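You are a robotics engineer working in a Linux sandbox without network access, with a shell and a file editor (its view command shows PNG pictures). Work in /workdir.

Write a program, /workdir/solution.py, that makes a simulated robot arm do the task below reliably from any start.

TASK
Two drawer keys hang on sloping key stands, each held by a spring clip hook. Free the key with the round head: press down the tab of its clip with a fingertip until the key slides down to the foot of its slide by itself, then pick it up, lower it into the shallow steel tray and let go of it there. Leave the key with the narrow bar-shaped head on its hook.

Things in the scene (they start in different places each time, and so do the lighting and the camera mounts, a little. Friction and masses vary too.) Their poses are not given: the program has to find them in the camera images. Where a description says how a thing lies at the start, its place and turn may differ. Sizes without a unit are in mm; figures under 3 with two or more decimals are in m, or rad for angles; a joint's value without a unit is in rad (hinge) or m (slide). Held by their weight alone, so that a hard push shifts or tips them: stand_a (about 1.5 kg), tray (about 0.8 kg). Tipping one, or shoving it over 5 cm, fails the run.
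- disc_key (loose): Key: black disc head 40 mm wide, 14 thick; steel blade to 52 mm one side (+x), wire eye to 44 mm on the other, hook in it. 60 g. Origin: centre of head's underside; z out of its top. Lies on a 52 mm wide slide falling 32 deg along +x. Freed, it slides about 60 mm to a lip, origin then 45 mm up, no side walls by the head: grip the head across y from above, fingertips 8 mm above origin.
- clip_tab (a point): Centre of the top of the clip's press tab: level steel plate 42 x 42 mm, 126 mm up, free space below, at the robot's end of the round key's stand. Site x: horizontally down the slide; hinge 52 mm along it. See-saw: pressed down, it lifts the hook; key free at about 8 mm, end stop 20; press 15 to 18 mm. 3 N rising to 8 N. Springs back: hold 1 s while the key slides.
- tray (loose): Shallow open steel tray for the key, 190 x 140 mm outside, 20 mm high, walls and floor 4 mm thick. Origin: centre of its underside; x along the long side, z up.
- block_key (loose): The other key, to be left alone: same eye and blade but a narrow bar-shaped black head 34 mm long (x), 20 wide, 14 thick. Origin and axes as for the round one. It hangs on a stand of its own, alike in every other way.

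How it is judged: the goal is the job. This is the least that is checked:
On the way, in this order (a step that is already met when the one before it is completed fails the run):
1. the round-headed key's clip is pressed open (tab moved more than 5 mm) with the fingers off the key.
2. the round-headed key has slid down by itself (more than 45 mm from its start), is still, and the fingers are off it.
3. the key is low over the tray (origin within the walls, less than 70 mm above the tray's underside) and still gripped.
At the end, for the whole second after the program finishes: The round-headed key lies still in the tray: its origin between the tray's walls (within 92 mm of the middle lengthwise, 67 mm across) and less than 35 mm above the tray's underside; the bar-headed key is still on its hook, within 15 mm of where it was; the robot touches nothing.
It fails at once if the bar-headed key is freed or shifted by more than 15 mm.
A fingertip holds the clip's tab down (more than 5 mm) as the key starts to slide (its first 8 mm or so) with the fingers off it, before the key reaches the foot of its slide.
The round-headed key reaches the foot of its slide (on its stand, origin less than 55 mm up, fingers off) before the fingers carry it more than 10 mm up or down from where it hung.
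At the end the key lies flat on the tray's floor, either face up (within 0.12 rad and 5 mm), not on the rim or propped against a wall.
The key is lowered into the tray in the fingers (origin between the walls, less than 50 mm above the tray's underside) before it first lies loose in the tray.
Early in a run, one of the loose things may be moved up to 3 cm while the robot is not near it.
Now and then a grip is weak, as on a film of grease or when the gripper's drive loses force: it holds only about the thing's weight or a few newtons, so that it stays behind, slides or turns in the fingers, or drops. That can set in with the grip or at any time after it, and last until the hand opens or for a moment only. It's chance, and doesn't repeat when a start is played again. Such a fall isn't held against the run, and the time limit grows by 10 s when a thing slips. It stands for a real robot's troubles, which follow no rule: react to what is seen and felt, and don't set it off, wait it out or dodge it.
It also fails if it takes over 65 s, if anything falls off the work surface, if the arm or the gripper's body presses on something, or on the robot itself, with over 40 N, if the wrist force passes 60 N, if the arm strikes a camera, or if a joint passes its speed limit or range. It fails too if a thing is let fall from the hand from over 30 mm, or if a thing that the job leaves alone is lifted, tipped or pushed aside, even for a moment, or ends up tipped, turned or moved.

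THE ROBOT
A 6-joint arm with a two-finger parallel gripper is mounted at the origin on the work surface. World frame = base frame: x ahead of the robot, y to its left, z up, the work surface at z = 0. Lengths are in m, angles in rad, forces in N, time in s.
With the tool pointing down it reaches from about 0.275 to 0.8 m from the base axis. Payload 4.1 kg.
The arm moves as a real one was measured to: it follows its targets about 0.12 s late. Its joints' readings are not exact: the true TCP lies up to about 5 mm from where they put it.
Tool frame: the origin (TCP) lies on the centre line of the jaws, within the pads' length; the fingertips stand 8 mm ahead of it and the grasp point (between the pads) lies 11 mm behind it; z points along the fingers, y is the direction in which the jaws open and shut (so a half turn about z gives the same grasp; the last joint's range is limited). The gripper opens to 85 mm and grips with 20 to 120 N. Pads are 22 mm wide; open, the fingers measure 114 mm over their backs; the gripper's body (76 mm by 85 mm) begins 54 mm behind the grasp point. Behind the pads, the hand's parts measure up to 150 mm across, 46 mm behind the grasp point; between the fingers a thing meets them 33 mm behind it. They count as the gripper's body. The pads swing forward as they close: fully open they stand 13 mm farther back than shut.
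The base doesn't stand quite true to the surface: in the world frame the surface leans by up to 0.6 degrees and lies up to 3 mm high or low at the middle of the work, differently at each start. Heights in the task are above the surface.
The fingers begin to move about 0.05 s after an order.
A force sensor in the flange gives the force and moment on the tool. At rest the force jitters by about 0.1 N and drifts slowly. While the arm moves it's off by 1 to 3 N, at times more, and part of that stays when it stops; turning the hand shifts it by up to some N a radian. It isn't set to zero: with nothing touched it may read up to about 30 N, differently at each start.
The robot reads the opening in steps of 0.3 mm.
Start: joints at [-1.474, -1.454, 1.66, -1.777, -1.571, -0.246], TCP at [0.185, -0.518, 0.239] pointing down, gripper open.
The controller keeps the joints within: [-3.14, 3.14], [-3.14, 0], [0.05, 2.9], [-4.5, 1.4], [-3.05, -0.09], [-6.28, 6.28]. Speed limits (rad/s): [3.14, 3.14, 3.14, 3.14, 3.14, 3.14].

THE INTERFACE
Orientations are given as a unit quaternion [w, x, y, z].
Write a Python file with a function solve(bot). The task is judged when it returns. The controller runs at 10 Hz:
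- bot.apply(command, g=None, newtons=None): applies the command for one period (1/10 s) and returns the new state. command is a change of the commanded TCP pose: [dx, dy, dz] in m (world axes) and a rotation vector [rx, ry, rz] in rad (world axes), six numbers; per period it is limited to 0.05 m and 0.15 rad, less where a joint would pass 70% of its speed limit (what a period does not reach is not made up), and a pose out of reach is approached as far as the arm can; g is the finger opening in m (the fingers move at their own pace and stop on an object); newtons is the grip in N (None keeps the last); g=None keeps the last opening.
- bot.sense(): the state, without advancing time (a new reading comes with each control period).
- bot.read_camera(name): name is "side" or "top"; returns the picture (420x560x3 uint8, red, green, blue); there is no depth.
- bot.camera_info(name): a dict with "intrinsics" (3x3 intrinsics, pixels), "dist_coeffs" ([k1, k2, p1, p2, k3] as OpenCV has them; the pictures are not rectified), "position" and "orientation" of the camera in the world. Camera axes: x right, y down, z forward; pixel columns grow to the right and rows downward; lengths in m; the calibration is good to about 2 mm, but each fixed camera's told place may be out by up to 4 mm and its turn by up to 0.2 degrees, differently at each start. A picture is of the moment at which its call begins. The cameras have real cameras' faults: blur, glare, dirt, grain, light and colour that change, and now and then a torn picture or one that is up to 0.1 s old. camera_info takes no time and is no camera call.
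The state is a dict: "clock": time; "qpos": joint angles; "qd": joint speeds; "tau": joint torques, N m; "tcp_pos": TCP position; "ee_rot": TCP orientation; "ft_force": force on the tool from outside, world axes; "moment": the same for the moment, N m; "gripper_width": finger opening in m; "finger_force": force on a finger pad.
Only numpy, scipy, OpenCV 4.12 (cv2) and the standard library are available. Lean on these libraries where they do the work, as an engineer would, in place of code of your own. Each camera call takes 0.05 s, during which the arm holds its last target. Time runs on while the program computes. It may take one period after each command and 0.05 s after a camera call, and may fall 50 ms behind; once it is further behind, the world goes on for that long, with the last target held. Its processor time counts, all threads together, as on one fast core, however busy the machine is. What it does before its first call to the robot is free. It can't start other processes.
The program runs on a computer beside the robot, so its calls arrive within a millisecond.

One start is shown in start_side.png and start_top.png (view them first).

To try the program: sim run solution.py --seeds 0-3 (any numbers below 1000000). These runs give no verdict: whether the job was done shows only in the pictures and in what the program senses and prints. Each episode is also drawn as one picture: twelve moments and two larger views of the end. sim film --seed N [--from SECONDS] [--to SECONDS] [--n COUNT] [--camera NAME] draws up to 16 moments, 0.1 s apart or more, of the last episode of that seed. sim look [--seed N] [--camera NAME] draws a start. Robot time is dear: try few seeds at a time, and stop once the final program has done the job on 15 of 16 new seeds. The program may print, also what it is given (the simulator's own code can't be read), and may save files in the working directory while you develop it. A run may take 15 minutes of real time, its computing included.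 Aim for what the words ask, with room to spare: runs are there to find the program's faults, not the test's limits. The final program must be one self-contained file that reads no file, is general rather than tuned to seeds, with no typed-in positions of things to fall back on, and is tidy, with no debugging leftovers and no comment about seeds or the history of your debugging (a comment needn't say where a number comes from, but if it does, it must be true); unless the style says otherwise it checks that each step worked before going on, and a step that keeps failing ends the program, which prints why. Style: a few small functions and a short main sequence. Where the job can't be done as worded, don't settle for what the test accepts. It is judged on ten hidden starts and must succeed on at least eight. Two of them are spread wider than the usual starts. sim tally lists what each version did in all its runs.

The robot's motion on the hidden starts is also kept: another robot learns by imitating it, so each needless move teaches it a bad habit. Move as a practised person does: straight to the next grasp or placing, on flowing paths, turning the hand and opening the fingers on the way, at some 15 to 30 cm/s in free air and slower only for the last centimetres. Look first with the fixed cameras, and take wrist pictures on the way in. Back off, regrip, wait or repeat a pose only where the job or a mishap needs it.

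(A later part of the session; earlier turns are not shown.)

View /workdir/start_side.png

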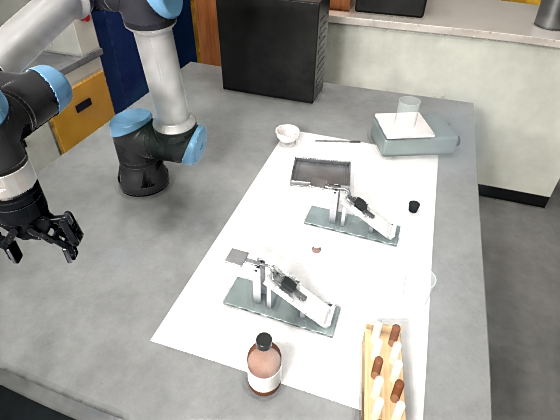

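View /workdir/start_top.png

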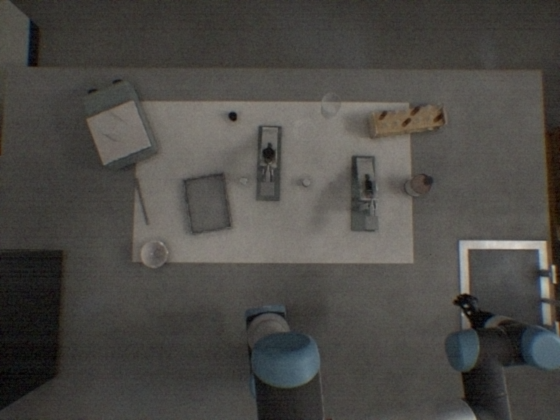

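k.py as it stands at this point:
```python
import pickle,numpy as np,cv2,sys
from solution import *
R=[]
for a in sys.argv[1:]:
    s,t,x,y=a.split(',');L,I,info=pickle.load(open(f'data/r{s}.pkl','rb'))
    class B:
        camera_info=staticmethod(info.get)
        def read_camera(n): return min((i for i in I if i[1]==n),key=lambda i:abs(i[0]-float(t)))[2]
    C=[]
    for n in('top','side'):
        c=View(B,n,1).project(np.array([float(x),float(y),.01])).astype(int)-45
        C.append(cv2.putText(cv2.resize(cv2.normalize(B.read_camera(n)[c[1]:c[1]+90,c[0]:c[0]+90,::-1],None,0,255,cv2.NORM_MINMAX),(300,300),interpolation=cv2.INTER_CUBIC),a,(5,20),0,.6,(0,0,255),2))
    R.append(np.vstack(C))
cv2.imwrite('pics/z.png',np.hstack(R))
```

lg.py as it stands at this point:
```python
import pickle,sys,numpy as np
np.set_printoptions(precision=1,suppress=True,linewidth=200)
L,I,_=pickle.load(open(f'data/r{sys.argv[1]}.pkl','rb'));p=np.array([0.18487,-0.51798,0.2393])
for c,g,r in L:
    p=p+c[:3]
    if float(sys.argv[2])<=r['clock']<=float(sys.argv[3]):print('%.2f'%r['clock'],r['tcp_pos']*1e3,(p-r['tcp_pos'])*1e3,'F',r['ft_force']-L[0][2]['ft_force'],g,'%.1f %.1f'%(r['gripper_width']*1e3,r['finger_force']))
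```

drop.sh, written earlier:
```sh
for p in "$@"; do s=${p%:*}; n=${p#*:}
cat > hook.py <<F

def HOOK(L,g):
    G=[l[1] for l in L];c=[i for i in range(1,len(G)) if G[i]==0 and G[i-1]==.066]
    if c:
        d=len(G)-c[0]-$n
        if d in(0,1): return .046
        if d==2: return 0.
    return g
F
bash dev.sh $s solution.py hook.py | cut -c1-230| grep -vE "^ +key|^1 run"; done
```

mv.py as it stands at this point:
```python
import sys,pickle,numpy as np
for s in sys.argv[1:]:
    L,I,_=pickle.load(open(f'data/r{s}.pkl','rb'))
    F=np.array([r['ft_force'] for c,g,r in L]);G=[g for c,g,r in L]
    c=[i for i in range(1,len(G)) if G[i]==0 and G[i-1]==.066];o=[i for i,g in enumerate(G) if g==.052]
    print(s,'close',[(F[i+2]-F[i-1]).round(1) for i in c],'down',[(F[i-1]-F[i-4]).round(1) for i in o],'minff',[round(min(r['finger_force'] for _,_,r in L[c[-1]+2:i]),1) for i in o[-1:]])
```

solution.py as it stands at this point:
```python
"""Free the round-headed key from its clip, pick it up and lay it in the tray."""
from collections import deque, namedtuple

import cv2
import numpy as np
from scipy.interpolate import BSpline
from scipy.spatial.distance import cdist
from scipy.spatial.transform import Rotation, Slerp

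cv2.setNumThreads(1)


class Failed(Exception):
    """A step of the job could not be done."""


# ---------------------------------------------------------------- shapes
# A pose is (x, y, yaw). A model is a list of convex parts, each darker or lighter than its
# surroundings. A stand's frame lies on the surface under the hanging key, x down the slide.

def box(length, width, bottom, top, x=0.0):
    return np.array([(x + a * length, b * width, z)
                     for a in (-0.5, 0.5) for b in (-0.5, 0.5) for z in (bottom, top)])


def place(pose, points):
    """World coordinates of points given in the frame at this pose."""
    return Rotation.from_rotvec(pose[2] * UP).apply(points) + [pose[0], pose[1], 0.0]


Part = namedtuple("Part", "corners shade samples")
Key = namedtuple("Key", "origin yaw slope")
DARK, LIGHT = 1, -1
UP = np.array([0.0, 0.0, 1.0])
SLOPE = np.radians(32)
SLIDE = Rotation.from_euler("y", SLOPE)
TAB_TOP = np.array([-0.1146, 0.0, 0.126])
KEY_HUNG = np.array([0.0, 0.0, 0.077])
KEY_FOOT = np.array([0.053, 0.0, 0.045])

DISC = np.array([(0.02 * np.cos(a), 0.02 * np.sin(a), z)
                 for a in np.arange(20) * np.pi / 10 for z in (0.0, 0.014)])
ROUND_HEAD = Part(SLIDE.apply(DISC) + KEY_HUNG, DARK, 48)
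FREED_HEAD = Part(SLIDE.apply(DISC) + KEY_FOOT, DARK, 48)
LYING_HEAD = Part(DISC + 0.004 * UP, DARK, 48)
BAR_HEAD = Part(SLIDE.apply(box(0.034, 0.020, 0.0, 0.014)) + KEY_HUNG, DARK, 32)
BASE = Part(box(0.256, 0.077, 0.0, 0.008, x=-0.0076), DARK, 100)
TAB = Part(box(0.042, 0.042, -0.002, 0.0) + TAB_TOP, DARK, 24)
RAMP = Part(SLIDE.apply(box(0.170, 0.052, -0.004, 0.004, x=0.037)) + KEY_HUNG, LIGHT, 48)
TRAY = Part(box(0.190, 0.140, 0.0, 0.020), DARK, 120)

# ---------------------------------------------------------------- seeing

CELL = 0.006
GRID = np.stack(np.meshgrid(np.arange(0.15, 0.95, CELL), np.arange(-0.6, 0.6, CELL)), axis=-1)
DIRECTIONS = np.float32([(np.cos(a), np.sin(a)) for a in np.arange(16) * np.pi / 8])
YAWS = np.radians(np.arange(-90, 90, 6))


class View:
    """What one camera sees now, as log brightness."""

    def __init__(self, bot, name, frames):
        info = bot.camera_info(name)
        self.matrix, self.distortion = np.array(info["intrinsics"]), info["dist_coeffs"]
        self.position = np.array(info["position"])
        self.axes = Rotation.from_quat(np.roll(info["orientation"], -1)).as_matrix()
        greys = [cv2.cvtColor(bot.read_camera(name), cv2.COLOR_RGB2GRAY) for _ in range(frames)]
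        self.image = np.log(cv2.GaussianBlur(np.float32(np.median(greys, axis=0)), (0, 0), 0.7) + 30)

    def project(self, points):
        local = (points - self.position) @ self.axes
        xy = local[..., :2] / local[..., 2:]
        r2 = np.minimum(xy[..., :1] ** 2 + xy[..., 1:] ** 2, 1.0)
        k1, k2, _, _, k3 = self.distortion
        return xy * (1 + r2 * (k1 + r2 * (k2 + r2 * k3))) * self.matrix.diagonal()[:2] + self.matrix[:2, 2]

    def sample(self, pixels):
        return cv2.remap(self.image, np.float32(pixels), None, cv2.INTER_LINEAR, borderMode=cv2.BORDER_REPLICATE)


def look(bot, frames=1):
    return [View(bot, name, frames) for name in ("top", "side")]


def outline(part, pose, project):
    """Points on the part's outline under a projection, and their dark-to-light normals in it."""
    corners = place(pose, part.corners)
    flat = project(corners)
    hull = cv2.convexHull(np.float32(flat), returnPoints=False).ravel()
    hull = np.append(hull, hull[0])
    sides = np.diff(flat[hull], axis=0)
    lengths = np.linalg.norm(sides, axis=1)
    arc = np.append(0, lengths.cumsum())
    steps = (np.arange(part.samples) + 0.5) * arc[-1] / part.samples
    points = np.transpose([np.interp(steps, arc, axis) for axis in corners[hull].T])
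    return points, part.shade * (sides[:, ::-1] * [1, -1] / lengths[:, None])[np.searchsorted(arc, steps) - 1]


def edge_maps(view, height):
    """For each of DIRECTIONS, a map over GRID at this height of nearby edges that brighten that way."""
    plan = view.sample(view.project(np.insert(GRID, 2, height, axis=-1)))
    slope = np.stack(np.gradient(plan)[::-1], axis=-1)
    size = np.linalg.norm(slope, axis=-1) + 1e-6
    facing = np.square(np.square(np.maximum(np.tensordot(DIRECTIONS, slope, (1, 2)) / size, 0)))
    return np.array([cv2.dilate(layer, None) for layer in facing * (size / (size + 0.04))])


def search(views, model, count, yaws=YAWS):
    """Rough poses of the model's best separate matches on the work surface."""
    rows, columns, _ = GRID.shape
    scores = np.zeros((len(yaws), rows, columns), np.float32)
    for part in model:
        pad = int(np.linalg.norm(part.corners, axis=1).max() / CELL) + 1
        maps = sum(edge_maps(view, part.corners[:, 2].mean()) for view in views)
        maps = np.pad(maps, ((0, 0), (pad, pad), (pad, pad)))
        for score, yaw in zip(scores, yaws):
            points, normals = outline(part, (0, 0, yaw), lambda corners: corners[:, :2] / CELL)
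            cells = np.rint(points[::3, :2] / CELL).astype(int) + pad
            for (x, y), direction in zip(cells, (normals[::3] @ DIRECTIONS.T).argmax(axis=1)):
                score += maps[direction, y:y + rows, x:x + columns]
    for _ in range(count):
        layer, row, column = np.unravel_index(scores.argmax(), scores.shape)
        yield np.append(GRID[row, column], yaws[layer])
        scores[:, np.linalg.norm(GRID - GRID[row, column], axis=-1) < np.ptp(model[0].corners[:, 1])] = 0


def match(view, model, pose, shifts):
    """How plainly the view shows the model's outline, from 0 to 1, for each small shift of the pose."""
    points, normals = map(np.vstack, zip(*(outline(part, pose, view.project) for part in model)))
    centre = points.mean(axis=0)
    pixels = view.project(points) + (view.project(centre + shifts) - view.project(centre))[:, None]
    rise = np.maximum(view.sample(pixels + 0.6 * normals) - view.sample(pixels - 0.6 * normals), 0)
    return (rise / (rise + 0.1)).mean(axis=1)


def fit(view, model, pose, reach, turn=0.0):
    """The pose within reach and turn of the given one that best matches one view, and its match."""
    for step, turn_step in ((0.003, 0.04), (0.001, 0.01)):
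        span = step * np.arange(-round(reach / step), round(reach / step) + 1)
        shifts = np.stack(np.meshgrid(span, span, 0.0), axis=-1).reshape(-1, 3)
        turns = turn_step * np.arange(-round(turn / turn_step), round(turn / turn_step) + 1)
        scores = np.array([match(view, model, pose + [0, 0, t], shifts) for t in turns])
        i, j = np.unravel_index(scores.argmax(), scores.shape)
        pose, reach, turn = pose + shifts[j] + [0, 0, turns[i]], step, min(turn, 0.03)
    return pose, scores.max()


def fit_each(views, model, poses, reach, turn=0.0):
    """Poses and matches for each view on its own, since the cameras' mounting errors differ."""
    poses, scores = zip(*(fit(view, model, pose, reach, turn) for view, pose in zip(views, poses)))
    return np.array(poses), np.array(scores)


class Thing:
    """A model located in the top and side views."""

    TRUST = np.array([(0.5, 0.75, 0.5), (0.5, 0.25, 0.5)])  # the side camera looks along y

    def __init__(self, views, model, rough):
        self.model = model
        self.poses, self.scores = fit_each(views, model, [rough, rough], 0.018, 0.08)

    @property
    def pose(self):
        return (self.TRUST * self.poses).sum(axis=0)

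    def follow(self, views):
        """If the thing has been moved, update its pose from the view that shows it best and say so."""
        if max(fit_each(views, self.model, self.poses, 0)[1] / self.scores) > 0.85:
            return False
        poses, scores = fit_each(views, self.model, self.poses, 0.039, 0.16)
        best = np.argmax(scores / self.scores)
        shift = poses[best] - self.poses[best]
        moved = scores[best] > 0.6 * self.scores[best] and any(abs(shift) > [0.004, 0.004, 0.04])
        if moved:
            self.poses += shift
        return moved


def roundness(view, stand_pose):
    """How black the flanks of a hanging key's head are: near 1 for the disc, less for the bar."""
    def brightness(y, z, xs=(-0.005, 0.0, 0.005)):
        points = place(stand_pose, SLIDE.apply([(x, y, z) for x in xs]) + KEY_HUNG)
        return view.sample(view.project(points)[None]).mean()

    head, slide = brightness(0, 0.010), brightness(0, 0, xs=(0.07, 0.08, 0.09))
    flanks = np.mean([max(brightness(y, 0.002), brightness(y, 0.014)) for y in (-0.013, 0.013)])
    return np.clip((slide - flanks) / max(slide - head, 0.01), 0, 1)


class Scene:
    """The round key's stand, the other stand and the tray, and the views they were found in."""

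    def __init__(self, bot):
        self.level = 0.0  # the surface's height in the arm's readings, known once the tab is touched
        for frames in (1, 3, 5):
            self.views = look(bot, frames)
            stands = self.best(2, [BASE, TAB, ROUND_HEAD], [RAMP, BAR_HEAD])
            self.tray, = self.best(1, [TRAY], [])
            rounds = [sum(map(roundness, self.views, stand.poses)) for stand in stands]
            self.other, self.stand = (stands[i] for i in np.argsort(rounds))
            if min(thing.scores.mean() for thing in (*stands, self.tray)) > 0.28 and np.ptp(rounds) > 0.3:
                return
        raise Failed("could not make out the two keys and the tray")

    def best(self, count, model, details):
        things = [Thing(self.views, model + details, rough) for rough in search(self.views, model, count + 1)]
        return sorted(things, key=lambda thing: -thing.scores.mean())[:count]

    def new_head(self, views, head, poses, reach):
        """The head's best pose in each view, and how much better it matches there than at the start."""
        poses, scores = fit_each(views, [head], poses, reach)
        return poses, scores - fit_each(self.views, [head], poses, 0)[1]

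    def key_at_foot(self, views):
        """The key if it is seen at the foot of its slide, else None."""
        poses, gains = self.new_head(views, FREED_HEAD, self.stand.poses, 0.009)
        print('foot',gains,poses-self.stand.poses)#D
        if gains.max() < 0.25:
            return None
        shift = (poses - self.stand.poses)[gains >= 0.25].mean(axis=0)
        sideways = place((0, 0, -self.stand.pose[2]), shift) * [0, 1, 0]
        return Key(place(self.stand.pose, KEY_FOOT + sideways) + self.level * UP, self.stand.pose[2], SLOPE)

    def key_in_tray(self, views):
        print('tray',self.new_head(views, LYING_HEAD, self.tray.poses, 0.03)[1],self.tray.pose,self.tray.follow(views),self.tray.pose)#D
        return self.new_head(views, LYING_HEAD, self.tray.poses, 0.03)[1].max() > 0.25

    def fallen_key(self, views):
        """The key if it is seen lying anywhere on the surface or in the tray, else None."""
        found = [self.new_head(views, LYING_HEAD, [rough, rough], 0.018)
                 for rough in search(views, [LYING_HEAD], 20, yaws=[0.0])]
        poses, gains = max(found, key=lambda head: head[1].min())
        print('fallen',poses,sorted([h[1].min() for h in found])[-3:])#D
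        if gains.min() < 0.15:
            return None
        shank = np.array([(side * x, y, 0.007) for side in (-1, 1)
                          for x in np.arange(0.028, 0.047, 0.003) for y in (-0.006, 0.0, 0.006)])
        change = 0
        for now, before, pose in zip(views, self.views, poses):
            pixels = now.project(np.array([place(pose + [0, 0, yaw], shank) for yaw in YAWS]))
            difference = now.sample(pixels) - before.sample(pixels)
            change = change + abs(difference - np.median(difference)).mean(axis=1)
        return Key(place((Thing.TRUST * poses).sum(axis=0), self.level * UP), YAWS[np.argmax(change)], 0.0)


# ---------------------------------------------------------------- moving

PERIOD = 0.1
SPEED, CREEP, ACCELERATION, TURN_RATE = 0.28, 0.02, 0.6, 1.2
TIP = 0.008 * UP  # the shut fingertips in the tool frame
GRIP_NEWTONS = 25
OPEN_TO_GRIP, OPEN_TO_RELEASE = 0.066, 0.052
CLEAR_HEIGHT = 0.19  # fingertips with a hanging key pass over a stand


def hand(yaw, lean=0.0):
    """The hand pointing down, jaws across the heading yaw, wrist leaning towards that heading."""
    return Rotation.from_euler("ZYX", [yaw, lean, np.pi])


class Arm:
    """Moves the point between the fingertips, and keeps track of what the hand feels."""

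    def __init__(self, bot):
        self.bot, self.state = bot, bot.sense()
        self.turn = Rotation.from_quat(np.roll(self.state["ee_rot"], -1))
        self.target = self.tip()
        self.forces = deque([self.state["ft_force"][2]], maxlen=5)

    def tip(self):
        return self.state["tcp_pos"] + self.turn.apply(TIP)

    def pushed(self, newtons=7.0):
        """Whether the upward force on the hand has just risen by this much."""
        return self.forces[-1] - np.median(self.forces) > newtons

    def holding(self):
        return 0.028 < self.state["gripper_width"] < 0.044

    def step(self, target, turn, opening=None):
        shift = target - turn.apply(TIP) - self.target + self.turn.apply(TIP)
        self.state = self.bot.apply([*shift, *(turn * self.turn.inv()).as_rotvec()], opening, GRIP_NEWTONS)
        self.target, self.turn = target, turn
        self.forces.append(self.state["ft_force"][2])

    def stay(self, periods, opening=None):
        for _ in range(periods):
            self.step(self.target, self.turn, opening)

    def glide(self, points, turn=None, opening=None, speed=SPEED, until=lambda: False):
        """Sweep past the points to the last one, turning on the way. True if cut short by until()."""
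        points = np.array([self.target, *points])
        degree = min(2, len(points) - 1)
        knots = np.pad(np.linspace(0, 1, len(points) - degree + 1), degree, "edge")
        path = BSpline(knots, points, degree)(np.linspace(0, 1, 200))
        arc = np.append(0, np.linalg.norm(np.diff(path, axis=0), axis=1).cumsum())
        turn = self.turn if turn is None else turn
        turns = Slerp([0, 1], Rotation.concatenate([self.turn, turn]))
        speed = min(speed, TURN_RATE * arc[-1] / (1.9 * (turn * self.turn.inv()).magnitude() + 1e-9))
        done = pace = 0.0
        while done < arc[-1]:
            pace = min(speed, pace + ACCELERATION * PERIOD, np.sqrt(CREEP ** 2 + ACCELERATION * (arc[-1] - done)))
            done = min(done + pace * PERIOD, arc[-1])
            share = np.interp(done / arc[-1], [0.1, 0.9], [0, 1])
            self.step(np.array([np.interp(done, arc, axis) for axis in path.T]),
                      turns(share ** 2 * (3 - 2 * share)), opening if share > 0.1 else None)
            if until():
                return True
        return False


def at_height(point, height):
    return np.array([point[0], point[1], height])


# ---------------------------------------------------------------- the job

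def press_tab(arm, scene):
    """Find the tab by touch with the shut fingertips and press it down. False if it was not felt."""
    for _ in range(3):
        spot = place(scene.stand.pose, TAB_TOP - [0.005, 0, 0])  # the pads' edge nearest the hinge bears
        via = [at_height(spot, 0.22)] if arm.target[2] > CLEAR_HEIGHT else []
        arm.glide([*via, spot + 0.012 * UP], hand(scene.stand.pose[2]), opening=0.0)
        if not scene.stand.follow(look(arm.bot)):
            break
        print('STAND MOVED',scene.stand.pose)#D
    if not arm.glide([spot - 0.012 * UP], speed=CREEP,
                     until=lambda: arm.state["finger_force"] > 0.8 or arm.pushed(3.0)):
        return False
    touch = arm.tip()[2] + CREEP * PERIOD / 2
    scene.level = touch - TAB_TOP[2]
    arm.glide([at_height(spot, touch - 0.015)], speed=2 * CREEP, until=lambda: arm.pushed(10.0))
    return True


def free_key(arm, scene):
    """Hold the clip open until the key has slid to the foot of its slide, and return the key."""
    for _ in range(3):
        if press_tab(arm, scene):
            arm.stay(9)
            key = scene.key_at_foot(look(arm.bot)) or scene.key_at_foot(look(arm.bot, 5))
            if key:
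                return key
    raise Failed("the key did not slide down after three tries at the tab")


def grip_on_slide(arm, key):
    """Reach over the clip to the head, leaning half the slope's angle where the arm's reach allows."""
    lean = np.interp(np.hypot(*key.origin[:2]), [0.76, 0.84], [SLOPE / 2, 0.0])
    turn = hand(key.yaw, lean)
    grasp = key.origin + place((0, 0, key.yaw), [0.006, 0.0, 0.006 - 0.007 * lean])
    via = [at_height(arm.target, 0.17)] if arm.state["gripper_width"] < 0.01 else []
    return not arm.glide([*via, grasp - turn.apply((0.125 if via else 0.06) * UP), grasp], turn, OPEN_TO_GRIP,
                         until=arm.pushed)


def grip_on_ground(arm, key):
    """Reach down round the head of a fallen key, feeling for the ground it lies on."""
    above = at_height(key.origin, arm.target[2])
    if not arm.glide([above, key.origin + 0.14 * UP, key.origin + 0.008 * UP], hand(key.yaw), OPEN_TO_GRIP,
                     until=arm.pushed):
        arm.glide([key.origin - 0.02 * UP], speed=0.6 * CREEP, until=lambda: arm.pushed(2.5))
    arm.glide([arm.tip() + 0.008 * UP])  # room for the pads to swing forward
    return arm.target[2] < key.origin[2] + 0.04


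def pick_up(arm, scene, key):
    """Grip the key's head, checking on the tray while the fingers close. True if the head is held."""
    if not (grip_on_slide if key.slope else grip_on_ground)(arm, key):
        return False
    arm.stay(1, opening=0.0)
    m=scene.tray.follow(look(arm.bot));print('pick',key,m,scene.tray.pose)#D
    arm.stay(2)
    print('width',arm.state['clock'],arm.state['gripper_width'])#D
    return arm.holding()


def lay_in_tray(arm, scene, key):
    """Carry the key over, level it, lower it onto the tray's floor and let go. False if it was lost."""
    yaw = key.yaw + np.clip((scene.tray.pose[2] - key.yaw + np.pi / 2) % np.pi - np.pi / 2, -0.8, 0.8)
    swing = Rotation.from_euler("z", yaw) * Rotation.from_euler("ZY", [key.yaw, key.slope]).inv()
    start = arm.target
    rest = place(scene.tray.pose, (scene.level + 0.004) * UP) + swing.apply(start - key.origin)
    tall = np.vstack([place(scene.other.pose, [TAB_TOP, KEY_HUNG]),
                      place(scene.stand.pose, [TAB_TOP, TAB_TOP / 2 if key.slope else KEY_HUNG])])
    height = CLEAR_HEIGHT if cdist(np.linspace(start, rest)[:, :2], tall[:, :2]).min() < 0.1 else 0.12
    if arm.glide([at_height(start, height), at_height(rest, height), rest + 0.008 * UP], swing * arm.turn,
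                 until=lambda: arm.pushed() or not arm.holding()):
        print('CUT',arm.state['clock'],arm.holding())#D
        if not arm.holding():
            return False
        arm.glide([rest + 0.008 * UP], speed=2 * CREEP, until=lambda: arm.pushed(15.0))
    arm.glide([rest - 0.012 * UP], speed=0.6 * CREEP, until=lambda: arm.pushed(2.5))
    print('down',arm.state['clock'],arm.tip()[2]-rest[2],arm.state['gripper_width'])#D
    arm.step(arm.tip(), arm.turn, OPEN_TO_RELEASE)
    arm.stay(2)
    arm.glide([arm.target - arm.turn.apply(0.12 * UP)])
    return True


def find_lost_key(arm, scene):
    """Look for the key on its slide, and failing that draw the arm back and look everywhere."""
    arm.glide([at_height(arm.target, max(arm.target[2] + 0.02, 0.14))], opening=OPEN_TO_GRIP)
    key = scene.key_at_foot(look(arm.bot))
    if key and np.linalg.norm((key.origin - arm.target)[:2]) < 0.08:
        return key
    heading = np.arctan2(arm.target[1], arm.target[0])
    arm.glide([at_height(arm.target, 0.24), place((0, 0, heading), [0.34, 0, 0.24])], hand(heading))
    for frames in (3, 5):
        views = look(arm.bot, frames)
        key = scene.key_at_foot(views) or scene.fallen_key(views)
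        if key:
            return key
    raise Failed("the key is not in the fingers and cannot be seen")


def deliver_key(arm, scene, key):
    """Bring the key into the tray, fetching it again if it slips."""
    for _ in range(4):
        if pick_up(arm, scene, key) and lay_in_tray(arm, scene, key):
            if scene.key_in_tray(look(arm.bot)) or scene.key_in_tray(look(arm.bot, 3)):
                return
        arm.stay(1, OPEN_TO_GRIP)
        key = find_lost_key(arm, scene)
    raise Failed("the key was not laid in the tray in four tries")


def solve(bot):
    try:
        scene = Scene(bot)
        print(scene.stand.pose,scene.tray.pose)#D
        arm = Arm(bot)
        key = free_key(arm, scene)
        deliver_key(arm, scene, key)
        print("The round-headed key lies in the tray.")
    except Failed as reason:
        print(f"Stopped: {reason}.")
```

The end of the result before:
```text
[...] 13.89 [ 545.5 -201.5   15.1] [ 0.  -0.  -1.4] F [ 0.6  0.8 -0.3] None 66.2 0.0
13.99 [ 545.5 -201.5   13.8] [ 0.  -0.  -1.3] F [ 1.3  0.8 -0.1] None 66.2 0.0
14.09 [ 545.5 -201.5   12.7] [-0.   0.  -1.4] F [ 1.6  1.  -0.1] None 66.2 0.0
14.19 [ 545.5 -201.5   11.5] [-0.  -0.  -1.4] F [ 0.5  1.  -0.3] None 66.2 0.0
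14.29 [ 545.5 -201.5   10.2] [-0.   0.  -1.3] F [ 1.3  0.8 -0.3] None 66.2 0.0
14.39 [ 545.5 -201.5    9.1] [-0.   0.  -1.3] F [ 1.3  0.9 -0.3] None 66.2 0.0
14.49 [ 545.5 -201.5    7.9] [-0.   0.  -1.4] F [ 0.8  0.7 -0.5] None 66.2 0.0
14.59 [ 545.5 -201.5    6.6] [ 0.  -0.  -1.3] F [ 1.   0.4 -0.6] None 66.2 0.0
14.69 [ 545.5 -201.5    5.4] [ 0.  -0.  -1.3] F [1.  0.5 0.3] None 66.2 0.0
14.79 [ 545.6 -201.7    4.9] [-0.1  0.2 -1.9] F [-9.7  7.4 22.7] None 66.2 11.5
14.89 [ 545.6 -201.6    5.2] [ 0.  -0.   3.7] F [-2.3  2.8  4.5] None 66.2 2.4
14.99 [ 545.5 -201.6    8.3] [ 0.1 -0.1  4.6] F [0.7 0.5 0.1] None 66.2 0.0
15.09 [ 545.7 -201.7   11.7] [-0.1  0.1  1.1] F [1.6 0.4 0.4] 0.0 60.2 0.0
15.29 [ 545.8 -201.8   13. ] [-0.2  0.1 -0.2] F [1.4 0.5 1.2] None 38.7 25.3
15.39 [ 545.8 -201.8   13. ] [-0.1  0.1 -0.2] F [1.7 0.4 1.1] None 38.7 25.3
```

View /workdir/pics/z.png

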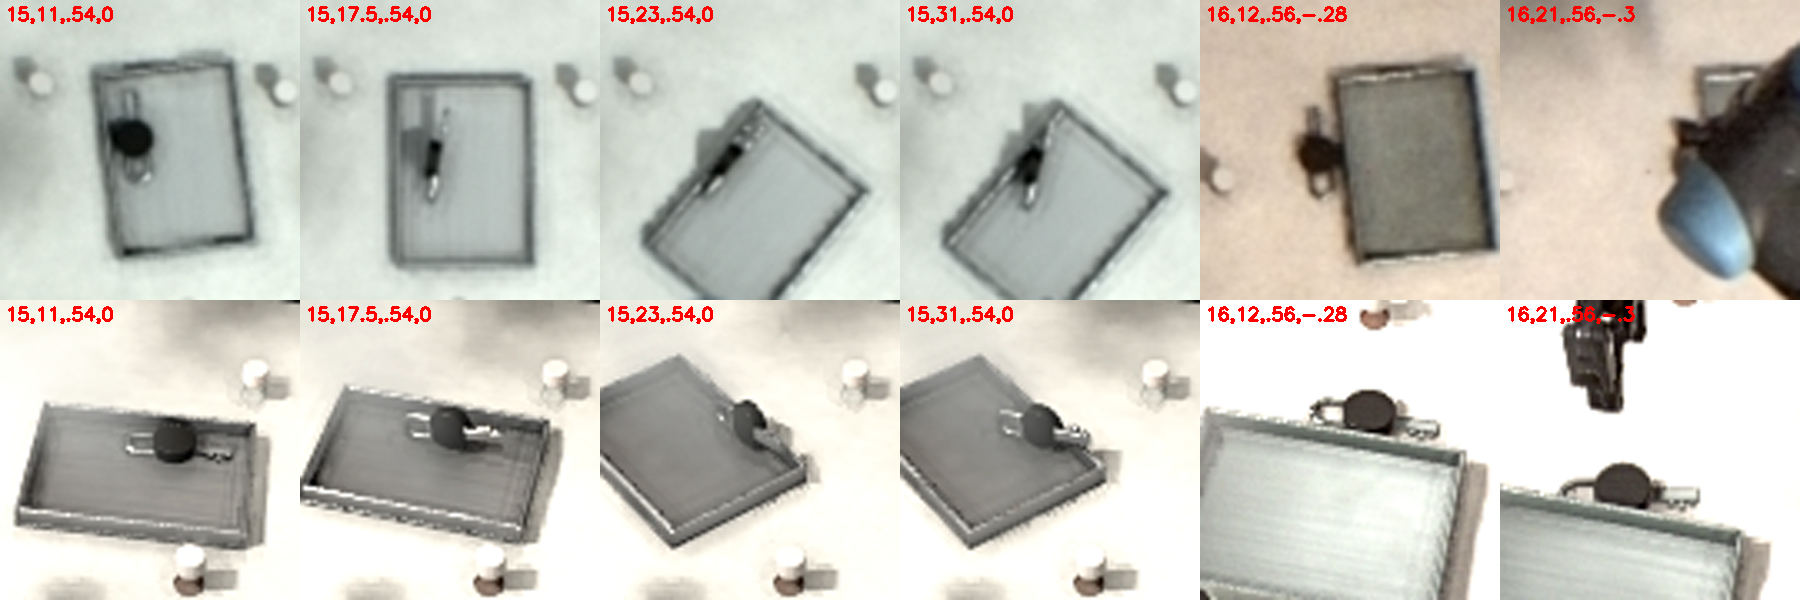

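```bash
cd /workdir; python3 - <<'E'
s=open('solution.py').read()
def rep(a,b):
    global s
    assert a in s,a
    s=s.replace(a,b)
rep('< 0.044','< 0.041')
rep('''YAWS[np.argmax(change)], 0.0)
''','''YAWS[np.argmax(change)], 0.0)

    def shift_for_room(self, key):
        """The shortest slide of a fallen key that leaves room for the fingers beside walls and stands."""
        def outside(thing, points):
            low, high = thing.model[0].corners[[0, -1], :2]
            local = (points - place(thing.pose, 0 * UP)) @ place((0, 0, thing.pose[2]), np.eye(3)[:2]).T
            return np.maximum(low - local, local - high).max(axis=-1)

        span = np.linspace(-0.08, 0.08, 33)
        shifts = np.stack(np.meshgrid(span, span, 0.0), axis=-1).reshape(-1, 3)
        needed = np.vstack([box(0.034, 0.112, 0, 0), box(0.104, 0.02, 0, 0)])
        points = key.origin + shifts[:, None] + place((0, 0, key.yaw), needed)
        gaps = [outside(self.tray, points) * np.sign(outside(self.tray, key.origin)),
                outside(self.stand, points), outside(self.other, points)]
        overlap = -np.minimum(np.min(gaps, axis=(0, 2)), 0)
        return shifts[np.argmin(np.linalg.norm(shifts, axis=1) + 10 * overlap)]
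''')
rep('''        return False


def at_height''','''        return False

    def touch_down(self, spot):
        """Lower the hand slowly until it meets something, to no more than a little below the spot."""
        self.glide([spot - 0.015 * UP], speed=CREEP / 2, until=lambda: self.pushed(2.0))


def at_height''')
a=s.index("def grip_on_ground");b=s.index("def pick_up")
s=s[:a]+'''def reach_down(arm, spot, yaw, opening):
    """Come down on a spot from above until the fingertips touch. False if something is in the way."""
    via = [at_height(spot, arm.target[2]), at_height(spot, 0.14)] if arm.target[2] > 0.14 else []
    if not arm.glide([*via, spot + 0.008 * UP], hand(yaw), opening, until=arm.pushed):
        arm.touch_down(spot)
    return arm.tip()[2] < spot[2] + 0.025


def drag(arm, shift):
    """Slide the thing under the fingertips along, bearing lightly on it, then lift off and open."""
    unloaded = np.median(arm.forces)
    periods = int(np.linalg.norm(shift) / (2 * CREEP * PERIOD)) + 1
    for _ in range(periods):
        relief = np.clip(3e-5 * (arm.forces[-1] - unloaded - 6.0), -0.001, 0.001)
        arm.step(arm.target + shift / periods + relief * UP, arm.turn)
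    arm.glide([arm.target + 0.01 * UP])
    arm.stay(4, OPEN_TO_GRIP)


def grip_on_ground(arm, key, shift):
    """Bring the fingers round the head of a fallen key, first dragging it by shift if it needs room."""
    if np.linalg.norm(shift) > 0:
        if not reach_down(arm, key.origin - shift + 0.018 * UP, key.yaw, 0.0):
            return False
        drag(arm, shift)
    if not reach_down(arm, key.origin, key.yaw, OPEN_TO_GRIP):
        return False
    arm.glide([arm.tip() + 0.008 * UP])  # room for the pads to swing forward
    return True


'''+s[b:]
rep('''True if the head is held."""
    if not (grip_on_slide if key.slope else grip_on_ground)(arm, key):
        return False
''','''The key as held, or None."""
    if key.slope:
        reached = grip_on_slide(arm, key)
    else:
        shift = scene.shift_for_room(key)
        print('shift',shift)#D
        key = key._replace(origin=key.origin + shift)
        reached = grip_on_ground(arm, key, shift)
    if not reached:
        return None
''')
rep("    return arm.holding()\n","    return key if arm.holding() else None\n")
rep("        if pick_up(arm, scene, key) and lay_in_tray(arm, scene, key):","        key = pick_up(arm, scene, key)\n        if key and lay_in_tray(arm, scene, key):")
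rep('''        if not arm.holding():
            return False
        arm.glide([rest + 0.008 * UP], speed=2 * CREEP, until=lambda: arm.pushed(15.0))
    arm.glide([rest - 0.012 * UP], speed=0.6 * CREEP, until=lambda: arm.pushed(2.5))
''','''        if arm.holding():  # the key has turned in the fingers and touched early: ease it flat
            unloaded = min(arm.forces)
            arm.glide([rest + 0.008 * UP], speed=CREEP, until=lambda: arm.forces[-1] > unloaded + 15)
        if arm.tip()[2] > rest[2] + 0.025:
            return False
    if arm.holding():
        arm.touch_down(rest)
''')
rep('''        return self.new_head(views, LYING_HEAD, self.tray.poses, 0.03)[1].max()''','''        self.tray.follow(views)
        return self.new_head(views, LYING_HEAD, self.tray.poses, 0.03)[1].max()''')
rep(",self.tray.pose,self.tray.follow(views),self.tray.pose)#D",")#D")
rep("print('pick',key,","print('pick',key.origin,round(key.yaw,2),")
open('solution.py','w').write(s)
E
bash drop.sh 15:19 16:22 17:9 18:13 | grep -v "  foot"
```

```text
seed 15: ran (21.86 s, 0.26 s of it while the program computed)
  peaks (forces smoothed over 0.04 s; joint_speed as a share of its limit): {'wrist_N': 21.6, 'joint_speed': 0.42}
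  printed:
    [ 0.528 -0.311 -0.688] [ 0.538 -0.021  0.145]
    pick [ 0.568 -0.345  0.042] -0.69 False [ 0.538 -0.021  0.145]
    width 6.5833 0.03843
    CUT 8.2833 False
    fallen [[0.553 0.022 0.   ] [0.552 0.02  0.   ]] [np.float32(0.05888146), np.float32(0.18094462), np.float32(0.4707183)]
    shift [ 0.   -0.03  0.  ]
    pick [ 0.553 -0.008 -0.003] -0.1 False [ 0.538 -0.021  0.145]
    width 16.5583 0.038745
    down 19.2583 -0.0042537058223215355 0.038745
    tray [0.4   0.666]
    The round-headed key lies in the tray.
seed 15 drawn, picture: /workdir/pics/film_57_15.png
seed 16: ran (23.94 s, 0.24 s of it while the program computed)
  peaks (forces smoothed over 0.04 s; joint_speed as a share of its limit): {'wrist_N': 17.99, 'joint_speed': 0.37}
  printed:
    [ 0.543  0.204 -0.04 ] [ 0.558 -0.322  0.08 ]
    pick [0.596 0.2   0.048] -0.04 True [ 0.552 -0.339  0.07 ]
    width 7.5667 0.03843
    CUT 9.5667 False
    fallen [[ 0.56  -0.246  0.   ] [ 0.562 -0.25   0.   ]] [np.float32(0.015592277), np.float32(0.060608923), np.float32(0.44748378)]
    shift [0.   0.04 0.  ]
    pick [ 0.561 -0.207  0.003] -0.21 False [ 0.552 -0.339  0.07 ]
    width 18.9417 0.038745
    down 21.3417 0.0007620668987796293 0.038745
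    tray [0.388 0.737]
    The round-headed key lies in the tray.
seed 16 drawn, picture: /workdir/pics/film_58_16.png
seed 17: ran (22.01 s, 0.41 s of it while the program computed)
  peaks (forces smoothed over 0.04 s; joint_speed as a share of its limit): {'wrist_N': 18.78, 'joint_speed': 0.47}
  printed:
    [ 0.537 -0.233 -0.065] [0.592 0.013 0.055]
    pick [ 0.59  -0.237  0.046] -0.06 True [ 0.593 -0.007  0.065]
    width 6.7167 0.03843
    CUT 7.4167 False
    fallen [[ 0.603 -0.11   0.   ] [ 0.608 -0.121  0.   ]] [np.float32(0.07112482), np.float32(0.12496109), np.float32(0.6960937)]
    shift [ 0.   -0.02  0.  ]
    pick [ 0.606 -0.133  0.001] -1.57 False [ 0.593 -0.007  0.065]
    width 16.6083 0.03843
    down 19.4083 -0.002494381262995244 0.039375
    tray [0.324 0.51 ]
    The round-headed key lies in the tray.
seed 17 drawn, picture: /workdir/pics/film_59_17.png
seed 18: ran (14.28 s, 0.18 s of it while the program computed)
  peaks (forces smoothed over 0.04 s; joint_speed as a share of its limit): {'wrist_N': 7.34, 'joint_speed': 0.38}
  printed:
    [ 0.459 -0.314 -0.464] [0.51  0.062 0.105]
    pick [ 0.506 -0.339  0.048] -0.46 True [0.515 0.095 0.075]
    width 5.9833 0.03843
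    CUT 6.3833 False
    pick [ 0.503 -0.343  0.048] -0.46 False [0.515 0.095 0.075]
    width 8.3833 0.03843
    down 11.6833 -0.0008453225627429103 0.03843
    tray [0.552 0.643]
    The round-headed key lies in the tray.
seed 18 drawn, picture: /workdir/pics/film_60_18.png
```

```bash
cd /workdir; python3 k.py 15,40,.54,0 16,40,.55,-.33 17,11,.6,-.1 17,40,.59,0 18,7,.5,-.33 18,40,.51,.09; python3 lg.py 18 5.7 8.6; python3 lg.py 17 18.7 19.8
```

View /workdir/pics/z.png

```text
5.88 [ 513.  -342.3   60.3] [-0.1  0.1 -0.3] F [-0.1 -1.2  3.6] None 38.4 25.0
5.98 [ 513.  -342.3   60.3] [-0.1  0.1 -0.3] F [-0.2 -1.1  3.6] None 38.4 25.0
6.08 [ 512.9 -342.1   61. ] [0.  0.3 5. ] F [-0.3 -1.  -1.1] None 39.1 14.9
6.18 [ 512.8 -341.2   66.3] [ 0.2  3.  11. ] F [-0.5 -1.5 -0.6] None 39.7 0.6
6.28 [ 512.9 -337.1   76.6] [ 0.2 10.3 14.6] F [-0.5 -2.2 -0.2] None 28.7 0.0
6.38 [ 513.2 -326.3   89.4] [ 0.3 19.8 14.3] F [-0.6 -2.6 -0.2] None 12.6 0.0
6.48 [ 513.7 -312.   100.3] [-0.2  5.5  3.5] F [0.5 0.  2.3] 0.066 10.4 0.0
6.58 [ 513.6 -307.4  104.3] [-0.1  0.9  5.4] F [-0.5 -1.  -0.2] None 25.2 0.0
6.68 [ 513.4 -306.5  110.2] [ 0.   0.1 11.5] F [-0.1 -1.5  0.8] 0.066 40.3 0.0
6.78 [ 513.5 -306.4  120.7] [ 0.   0.  13.7] F [-0.1 -0.6  0.1] 0.066 55.1 0.0
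6.88 [ 513.6 -306.5  132.4] [-0.1  0.1 11.2] F [ 0.1 -1.6 -0.5] 0.066 65.8 0.0
6.98 [ 513.6 -306.5  141.5] [-0.1  0.1  6.2] F [-0.5 -1.2  1. ] 0.066 66.2 0.0
7.18 [ 513.8 -307.4  147. ] [ 0.9 -3.9 -2.6] F [-0.1 -0.9  0.8] 0.046 60.2 0.0
7.28 [ 514.9 -311.8  144. ] [ 1.8 -8.8 -6.9] F [-0.8 -0.7  1.1] 0.046 46.6 0.0
7.38 [ 516.7 -320.3  137. ] [  1.8 -12.3 -13.1] F [ 0.2 -1.   0.1] 0.0 40.0 0.0
7.48 [ 518.2 -331.2  124.6] [  0.3 -11.2 -18.4] F [ 0.5 -1.2  0.9] 0.066 38.7 0.0
7.58 [ 518.2 -340.3  108.3] [ -1.5  -6.4 -18.4] F [-0.4 -2.6  0.5] 0.066 53.2 0.0
7.68 [ 516.8 -345.4   92.2] [ -2.4  -2.4 -15.8] F [ 0.2 -1.8  0.8] 0.066 65.8 0.0
7.78 [ 514.6 -347.2   78.7] [ -2.4  -0.2 -12.2] F [ 0.4 -1.3  0.6] 0.066 66.2 0.0
7.88 [ 512.5 -347.3   68.3] [-1.9  0.5 -8.3] F [ 0.  -1.4  0.3] 0.066 66.2 0.0
7.98 [ 511.  -346.9   61.9] [-0.4  0.1 -1.9] F [-0.1 -1.2 -0.4] 0.066 66.2 0.0
8.08 [ 510.7 -346.8   60.3] [-0.  -0.  -0.3] F [ 0.1 -1.4  0.7] 0.0 60.2 0.0
8.28 [ 510.7 -346.9   60.2] [-0.1  0.1 -0.2] F [ 0.1 -0.8  3.4] None 38.4 25.1
8.38 [ 510.7 -346.9   60.2] [-0.1  0.1 -0.2] F [ 0.1 -1.   3.2] None 38.4 25.1
8.48 [ 510.6 -346.6   61. ] [0.1 0.3 5. ] F [-0.  -1.6 -0.8] None 38.4 25.2
8.58 [ 510.5 -345.7   66.3] [ 0.2  3.  11. ] F [-0.1 -1.9 -0.7] None 38.4 25.2
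18.71 [592.5  -7.5  25.9] [ 0.  -0.  -1.1] F [2.4 0.3 0.6] None 38.7 14.3
18.81 [592.5  -7.5  24.9] [ 0.  -0.  -1.1] F [ 1.9  0.1 -0.2] None 38.7 14.3
18.91 [592.5  -7.5  23.9] [ 0.  -0.  -1.1] F [ 2.4  0.  -0.1] None 38.7 14.3
19.01 [592.5  -7.5  22.9] [ 0.  -0.  -1.1] F [2.8 0.2 0.5] None 38.7 14.3
19.11 [592.6  -7.5  22. ] [-0.1 -0.  -1.2] F [2.1 0.3 1.9] None 39.1 14.3
19.21 [592.6  -7.5  21. ] [-0.1 -0.  -1.2] F [2.4 0.5 2.1] None 39.1 14.3
19.31 [592.6  -7.5  20.1] [-0.1 -0.  -1.2] F [ 1.5 -0.1  3.4] None 39.1 14.6
19.41 [592.8  -7.6  19.3] [-0.3  0.1 -1.5] F [ 0.9 -0.2  9.6] None 39.4 15.3
19.51 [592.9  -7.6  18.9] [-0.1 -0.   0.4] F [ 2.8 -0.1  0.1] 0.052 45.4 0.0
19.61 [592.8  -7.6  19.1] [ 0.1 -0.   0.3] F [ 2.5 -0.1  0.3] None 52.0 0.0
19.71 [592.9  -7.6  19.3] [-0.  0.  0.] F [ 2.7 -0.1  0.1] None 52.0 0.0
```

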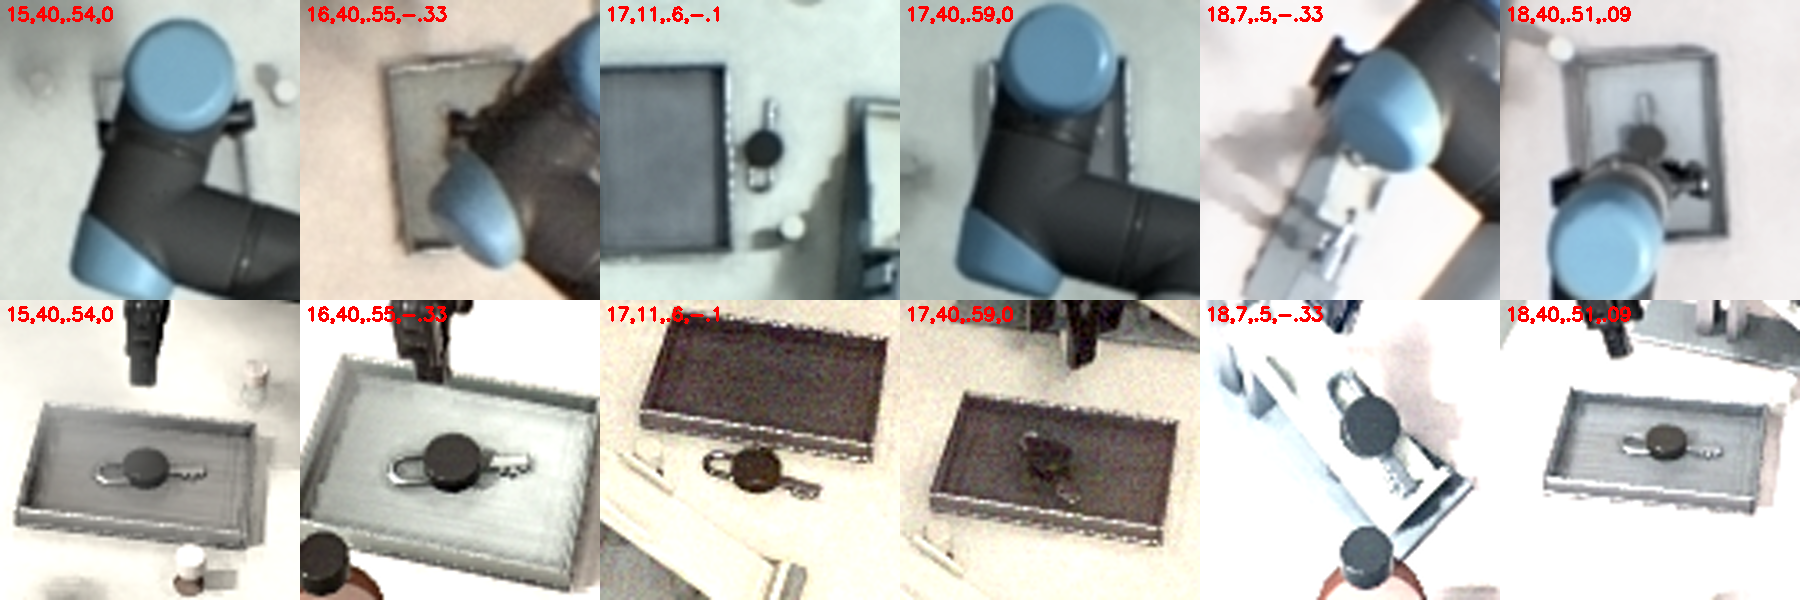

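```bash
cd /workdir; python3 - <<'E'
s=open('solution.py').read()
def rep(a,b):
    global s
    assert a in s,a
    s=s.replace(a,b)
a=s.index("        shank = ");b=s.index("    def shift_for_room")
s=s[:a]+'''        yaw = YAWS[np.argmax(sum(map(shank_evidence, views, self.views, poses)))]
        return Key(place((Thing.TRUST * poses).sum(axis=0), self.level * UP), yaw, 0.0)

'''+s[b:]
rep('''class Scene:''','''def shank_evidence(now, before, head_pose):
    """For each of YAWS, how much is new on both sides of a lying head, where blade and eye would be."""
    shank = [(side * x, y, 0.007) for side in (-1, 1)
             for x in np.linspace(0.028, 0.044, 5) for y in np.linspace(-0.009, 0.009, 7)]
    pixels = now.project(np.array([place(head_pose + [0, 0, yaw], shank) for yaw in YAWS]))
    change = now.sample(pixels) - before.sample(pixels)
    return abs(change - np.median(change)).reshape(len(YAWS), 2, -1).mean(axis=2).min(axis=1)


class Scene:''')
rep('''via = [at_height(arm.target, 0.17)] if arm.state["gripper_width"] < 0.01 else []
    return not arm.glide([*via, grasp - turn.apply((0.125 if via else 0.06) * UP), grasp], turn, OPEN_TO_GRIP,
                         until=arm.pushed)''','''if np.linalg.norm((grasp - arm.target)[:2]) > 0.08:
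        via = [at_height(arm.target, max(arm.target[2], 0.17)), grasp - turn.apply(0.125 * UP)]
    else:
        via = [grasp - turn.apply(0.06 * UP)]
    return not arm.glide([*via, grasp], turn, OPEN_TO_GRIP, until=arm.pushed)''')
rep("    if key and np.linalg.norm((key.origin - arm.target)[:2]) < 0.08:","    if key:")
rep('''    if arm.glide([at_height(start, height), at_height(rest, height), rest + 0.008 * UP], swing * arm.turn,
                 until=lambda''','''    path = [start + 0.01 * UP, at_height(start, height), at_height(rest, height), rest + 0.008 * UP]
    if arm.glide(path, swing * arm.turn, until=lambda''')
rep("start + 0.01 * UP, at_height(start, height)","start + 0.06 * UP, at_height(0.8 * start + 0.2 * rest, height)")
rep('''at_height(0.8 * start + 0.2 * rest, height), at_height''','''at_height(0.8 * start + 0.2 * rest, height),
            at_height''')
rep("arm.glide([rest + 0.008 * UP], speed=CREEP","arm.glide(path[-1:], speed=CREEP")
open('solution.py','w').write(s)
E
cat > t3.py <<'E'
import pickle
from solution import *
for s in (13,14,15,16,17):
    L,I,info=pickle.load(open(f'data/r{s}.pkl','rb'));it=iter(I)
    class B:
        camera_info=staticmethod(info.get)
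        def read_camera(n): return next(it)[2]
    sc=Scene(B);i=[i for i in range(len(I)-2) if I[i][1]==I[i+1][1]==I[i+2][1]=='top'][0];it=iter(I[i:])
    print(s,sc.fallen_key(look(B,3)).yaw)
E
python3 t3.py | grep -E "^1[0-9]"; bash drop.sh 19:8 20:10 21:12 23:14 24:8 | grep -v drawn
```

```text
13 -0.3141592653589793
14 0.0
15 0.0
16 -0.20943951023931956
17 0.0
seed 19: ran (24.92 s, 0.33 s of it while the program computed)
  peaks (forces smoothed over 0.04 s; joint_speed as a share of its limit): {'wrist_N': 10.08, 'joint_speed': 0.42}
  printed:
    [ 0.656 -0.006 -0.509] [ 0.649 -0.222 -0.02 ]
    foot [0.626 0.726] [[ 0.001 -0.001  0.   ] [ 0.003 -0.001  0.   ]]
    pick [ 0.702 -0.032  0.048] -0.51 True [ 0.668 -0.21  -0.01 ]
    width 7.3417 0.03843
    CUT 7.9417 False
    foot [0.174 0.069] [[-0.008 -0.012  0.   ] [ 0.012  0.012  0.   ]]
    foot [-0.021 -0.054] [[0.012 0.012 0.   ] [0.    0.01  0.   ]]
    fallen [[ 0.687 -0.104  0.   ] [ 0.687 -0.113  0.   ]] [np.float32(0.095669806), np.float32(0.2583646), np.float32(0.6699068)]
    shift [-0.075  0.02   0.   ]
    pick [ 0.612 -0.086  0.003] 1.36 False [ 0.668 -0.21  -0.01 ]
    width 19.425 0.03843
    down 22.325 0.00012404904384116788 0.03843
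    tray [0.418 0.681]
    The round-headed key lies in the tray.
seed 20: ran (23.64 s, 0.34 s of it while the program computed)
  peaks (forces smoothed over 0.04 s; joint_speed as a share of its limit): {'wrist_N': 13.43, 'joint_speed': 0.45}
  printed:
    [ 0.51  -0.249 -0.244] [ 0.642 -0.116 -0.09 ]
    foot [0.622 0.711] [[0.002 0.    0.   ] [0.003 0.001 0.   ]]
    pick [ 0.562 -0.261  0.048] -0.24 True [ 0.659 -0.135 -0.08 ]
    width 6.3833 0.03843
    CUT 7.1833 False
    foot [0.28  0.024] [[0.008 0.01  0.   ] [0.012 0.01  0.   ]]
    pick [ 0.564 -0.251  0.048] -0.24 False [ 0.659 -0.135 -0.08 ]
    width 9.4833 0.015120000000000001
    foot [0.055 0.014] [[ 0.012 -0.012  0.   ] [ 0.012  0.01   0.   ]]
    foot [-0.119  0.015] [[-0.012 -0.012  0.   ] [ 0.012  0.01   0.   ]]
    fallen [[ 0.645 -0.163  0.   ] [ 0.646 -0.166  0.   ]] [np.float32(0.15099017), np.float32(0.19440147), np.float32(0.38386482)]
    shift [0.   0.02 0.  ]
    pick [ 0.646 -0.144  0.003] 0.0 False [ 0.659 -0.135 -0.08 ]
    width 18.6417 0.038745
    down 21.0417 -0.0013792209271089335 0.03843
    tray [0.382 0.752]
    The round-headed key lies in the tray.
seed 21: ran (34.59 s, 0.49 s of it while the program computed)
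  peaks (forces smoothed over 0.04 s; joint_speed as a share of its limit): {'wrist_N': 23.56, 'joint_speed': 0.4}
  printed:
    [ 0.632  0.202 -0.648] [0.475 0.053 0.07 ]
    foot [0.617 0.728] [[ 0.002  0.001  0.   ] [ 0.001 -0.004  0.   ]]
    pick [0.674 0.169 0.048] -0.65 True [0.491 0.028 0.07 ]
    width 8.0583 0.038115
    CUT 9.0583 False
    foot [-0.021 -0.063] [[ 0.012  0.012  0.   ] [-0.002  0.003  0.   ]]
    foot [-0.029 -0.071] [[ 0.011  0.012  0.   ] [-0.002  0.003  0.   ]]
    fallen [[0.411 0.089 0.   ] [0.406 0.063 0.   ]] [np.float32(0.21268593), np.float32(0.30490306), np.float32(0.3266037)]
    shift [ 0.045 -0.04   0.   ]
    pick [0.454 0.043 0.003] 1.05 True [ 0.533 -0.01   0.1  ]
    width 18.1333 0.02331
    foot [-0.028 -0.059] [[ 0.011  0.012  0.   ] [-0.004  0.009  0.   ]]
    foot [-0.021 -0.068] [[ 0.012  0.012  0.   ] [ 0.005 -0.008  0.   ]]
    fallen [[0.611 0.075 0.   ] [0.607 0.061 0.   ]] [np.float32(0.3382049), np.float32(0.33845335), np.float32(0.5617289)]
    shift [0.025 0.015 0.   ]
    pick [0.634 0.087 0.003] -1.57 False [ 0.533 -0.01   0.1  ]
    width 28.9417 0.041895
    foot [ 0.562 -0.011] [[ 0.01  -0.01   0.   ] [ 0.007  0.004  0.   ]]
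    pick [0.673 0.168 0.048] -0.65 False [ 0.533 -0.01   0.1  ]
    width 32.2917 0.007560000000000001
    foot [0.342 0.008] [[-0.004 -0.012  0.   ] [ 0.01  -0.006  0.   ]]
    Stopped: the key was not laid in the tray in four tries.
seed 23: stopped at 12.75 s: the force at the wrist passed 60 N (12.75 s, 0.44 s of it while the program computed)
  peaks (forces smoothed over 0.04 s; joint_speed as a share of its limit): {'wrist_N': 60.07, 'joint_speed': 0.43}
  printed:
    [ 0.584 -0.187 -0.115] [ 0.619  0.16  -0.05 ]
    foot [0.364 0.728] [[ 0.002  0.     0.   ] [ 0.002 -0.002  0.   ]]
    pick [ 0.637 -0.194  0.05 ] -0.11 True [0.631 0.134 0.   ]
    width 6.5333 0.03843
    CUT 7.7333 False
    foot [-0.057 -0.054] [[-0.009  0.006  0.   ] [ 0.003 -0.003  0.   ]]
    foot [-0.053 -0.056] [[-0.007  0.007  0.   ] [ 0.003 -0.003  0.   ]]
    fallen [[0.708 0.074 0.   ] [0.696 0.087 0.   ]] [np.float32(0.025504768), np.float32(0.0949526), np.float32(0.3542804)]
    shift [-0.035  0.04   0.   ]
seed 24: ran (14.59 s, 0.19 s of it while the program computed)
  peaks (forces smoothed over 0.04 s; joint_speed as a share of its limit): {'wrist_N': 9.82, 'joint_speed': 0.35}
  printed:
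    [ 0.487 -0.177 -0.174] [ 0.631  0.2   -0.03 ]
    foot [0.624 0.693] [[-0.001 -0.001  0.   ] [ 0.002  0.     0.   ]]
    pick [ 0.539 -0.187  0.046] -0.17 True [ 0.621  0.159 -0.02 ]
    width 6.4917 0.03843
    CUT 6.7917 False
    foot [0.22  0.686] [[-0.012 -0.012  0.   ] [ 0.004  0.003  0.   ]]
    pick [ 0.54  -0.183  0.046] -0.17 False [ 0.621  0.159 -0.02 ]
    width 8.7917 0.03843
    down 11.9917 0.002616408192873121 0.03843
    tray [0.268 0.498]
    The round-headed key lies in the tray.
mv: cannot stat 'data/r_computed).pkl': No such file or directory
```

```bash
cd /workdir; python3 k.py 19,11,.68,-.1 21,12,.46,.07 21,22,.55,.07 21,35,.62,.1; sim film --seed 23 --from 7.4 --to 12.7 --n 6; ls data/r_*
```

View /workdir/pics/z.png

```text
picture: /workdir/pics/part_1_23.png
ls: cannot access 'data/r_*': No such file or directory
```

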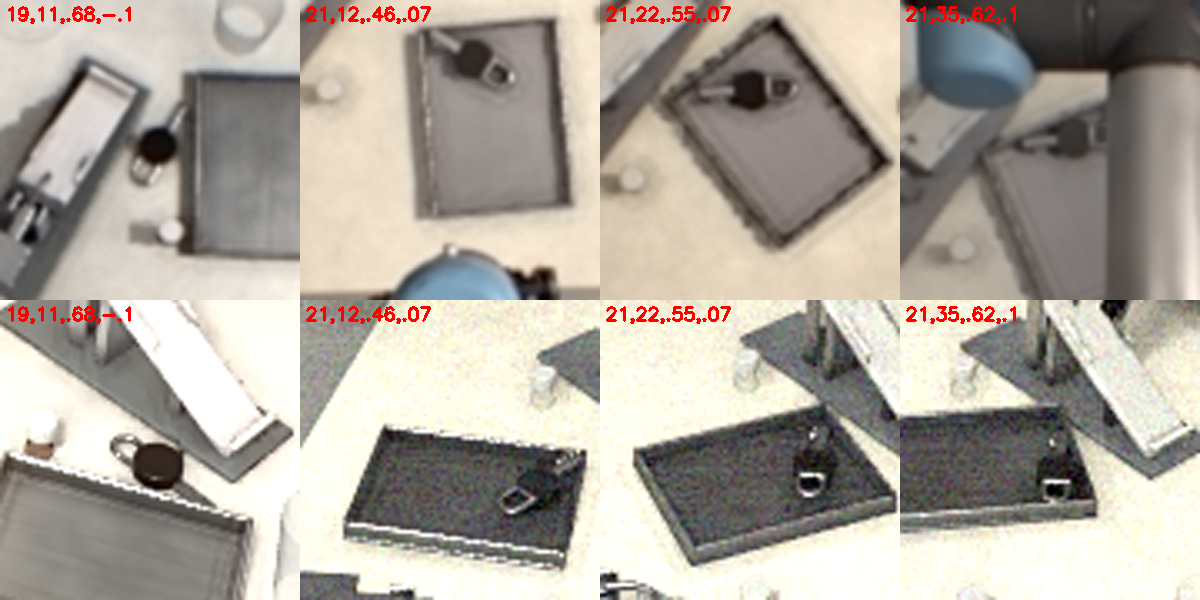

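View /workdir/pics/part_1_23.png

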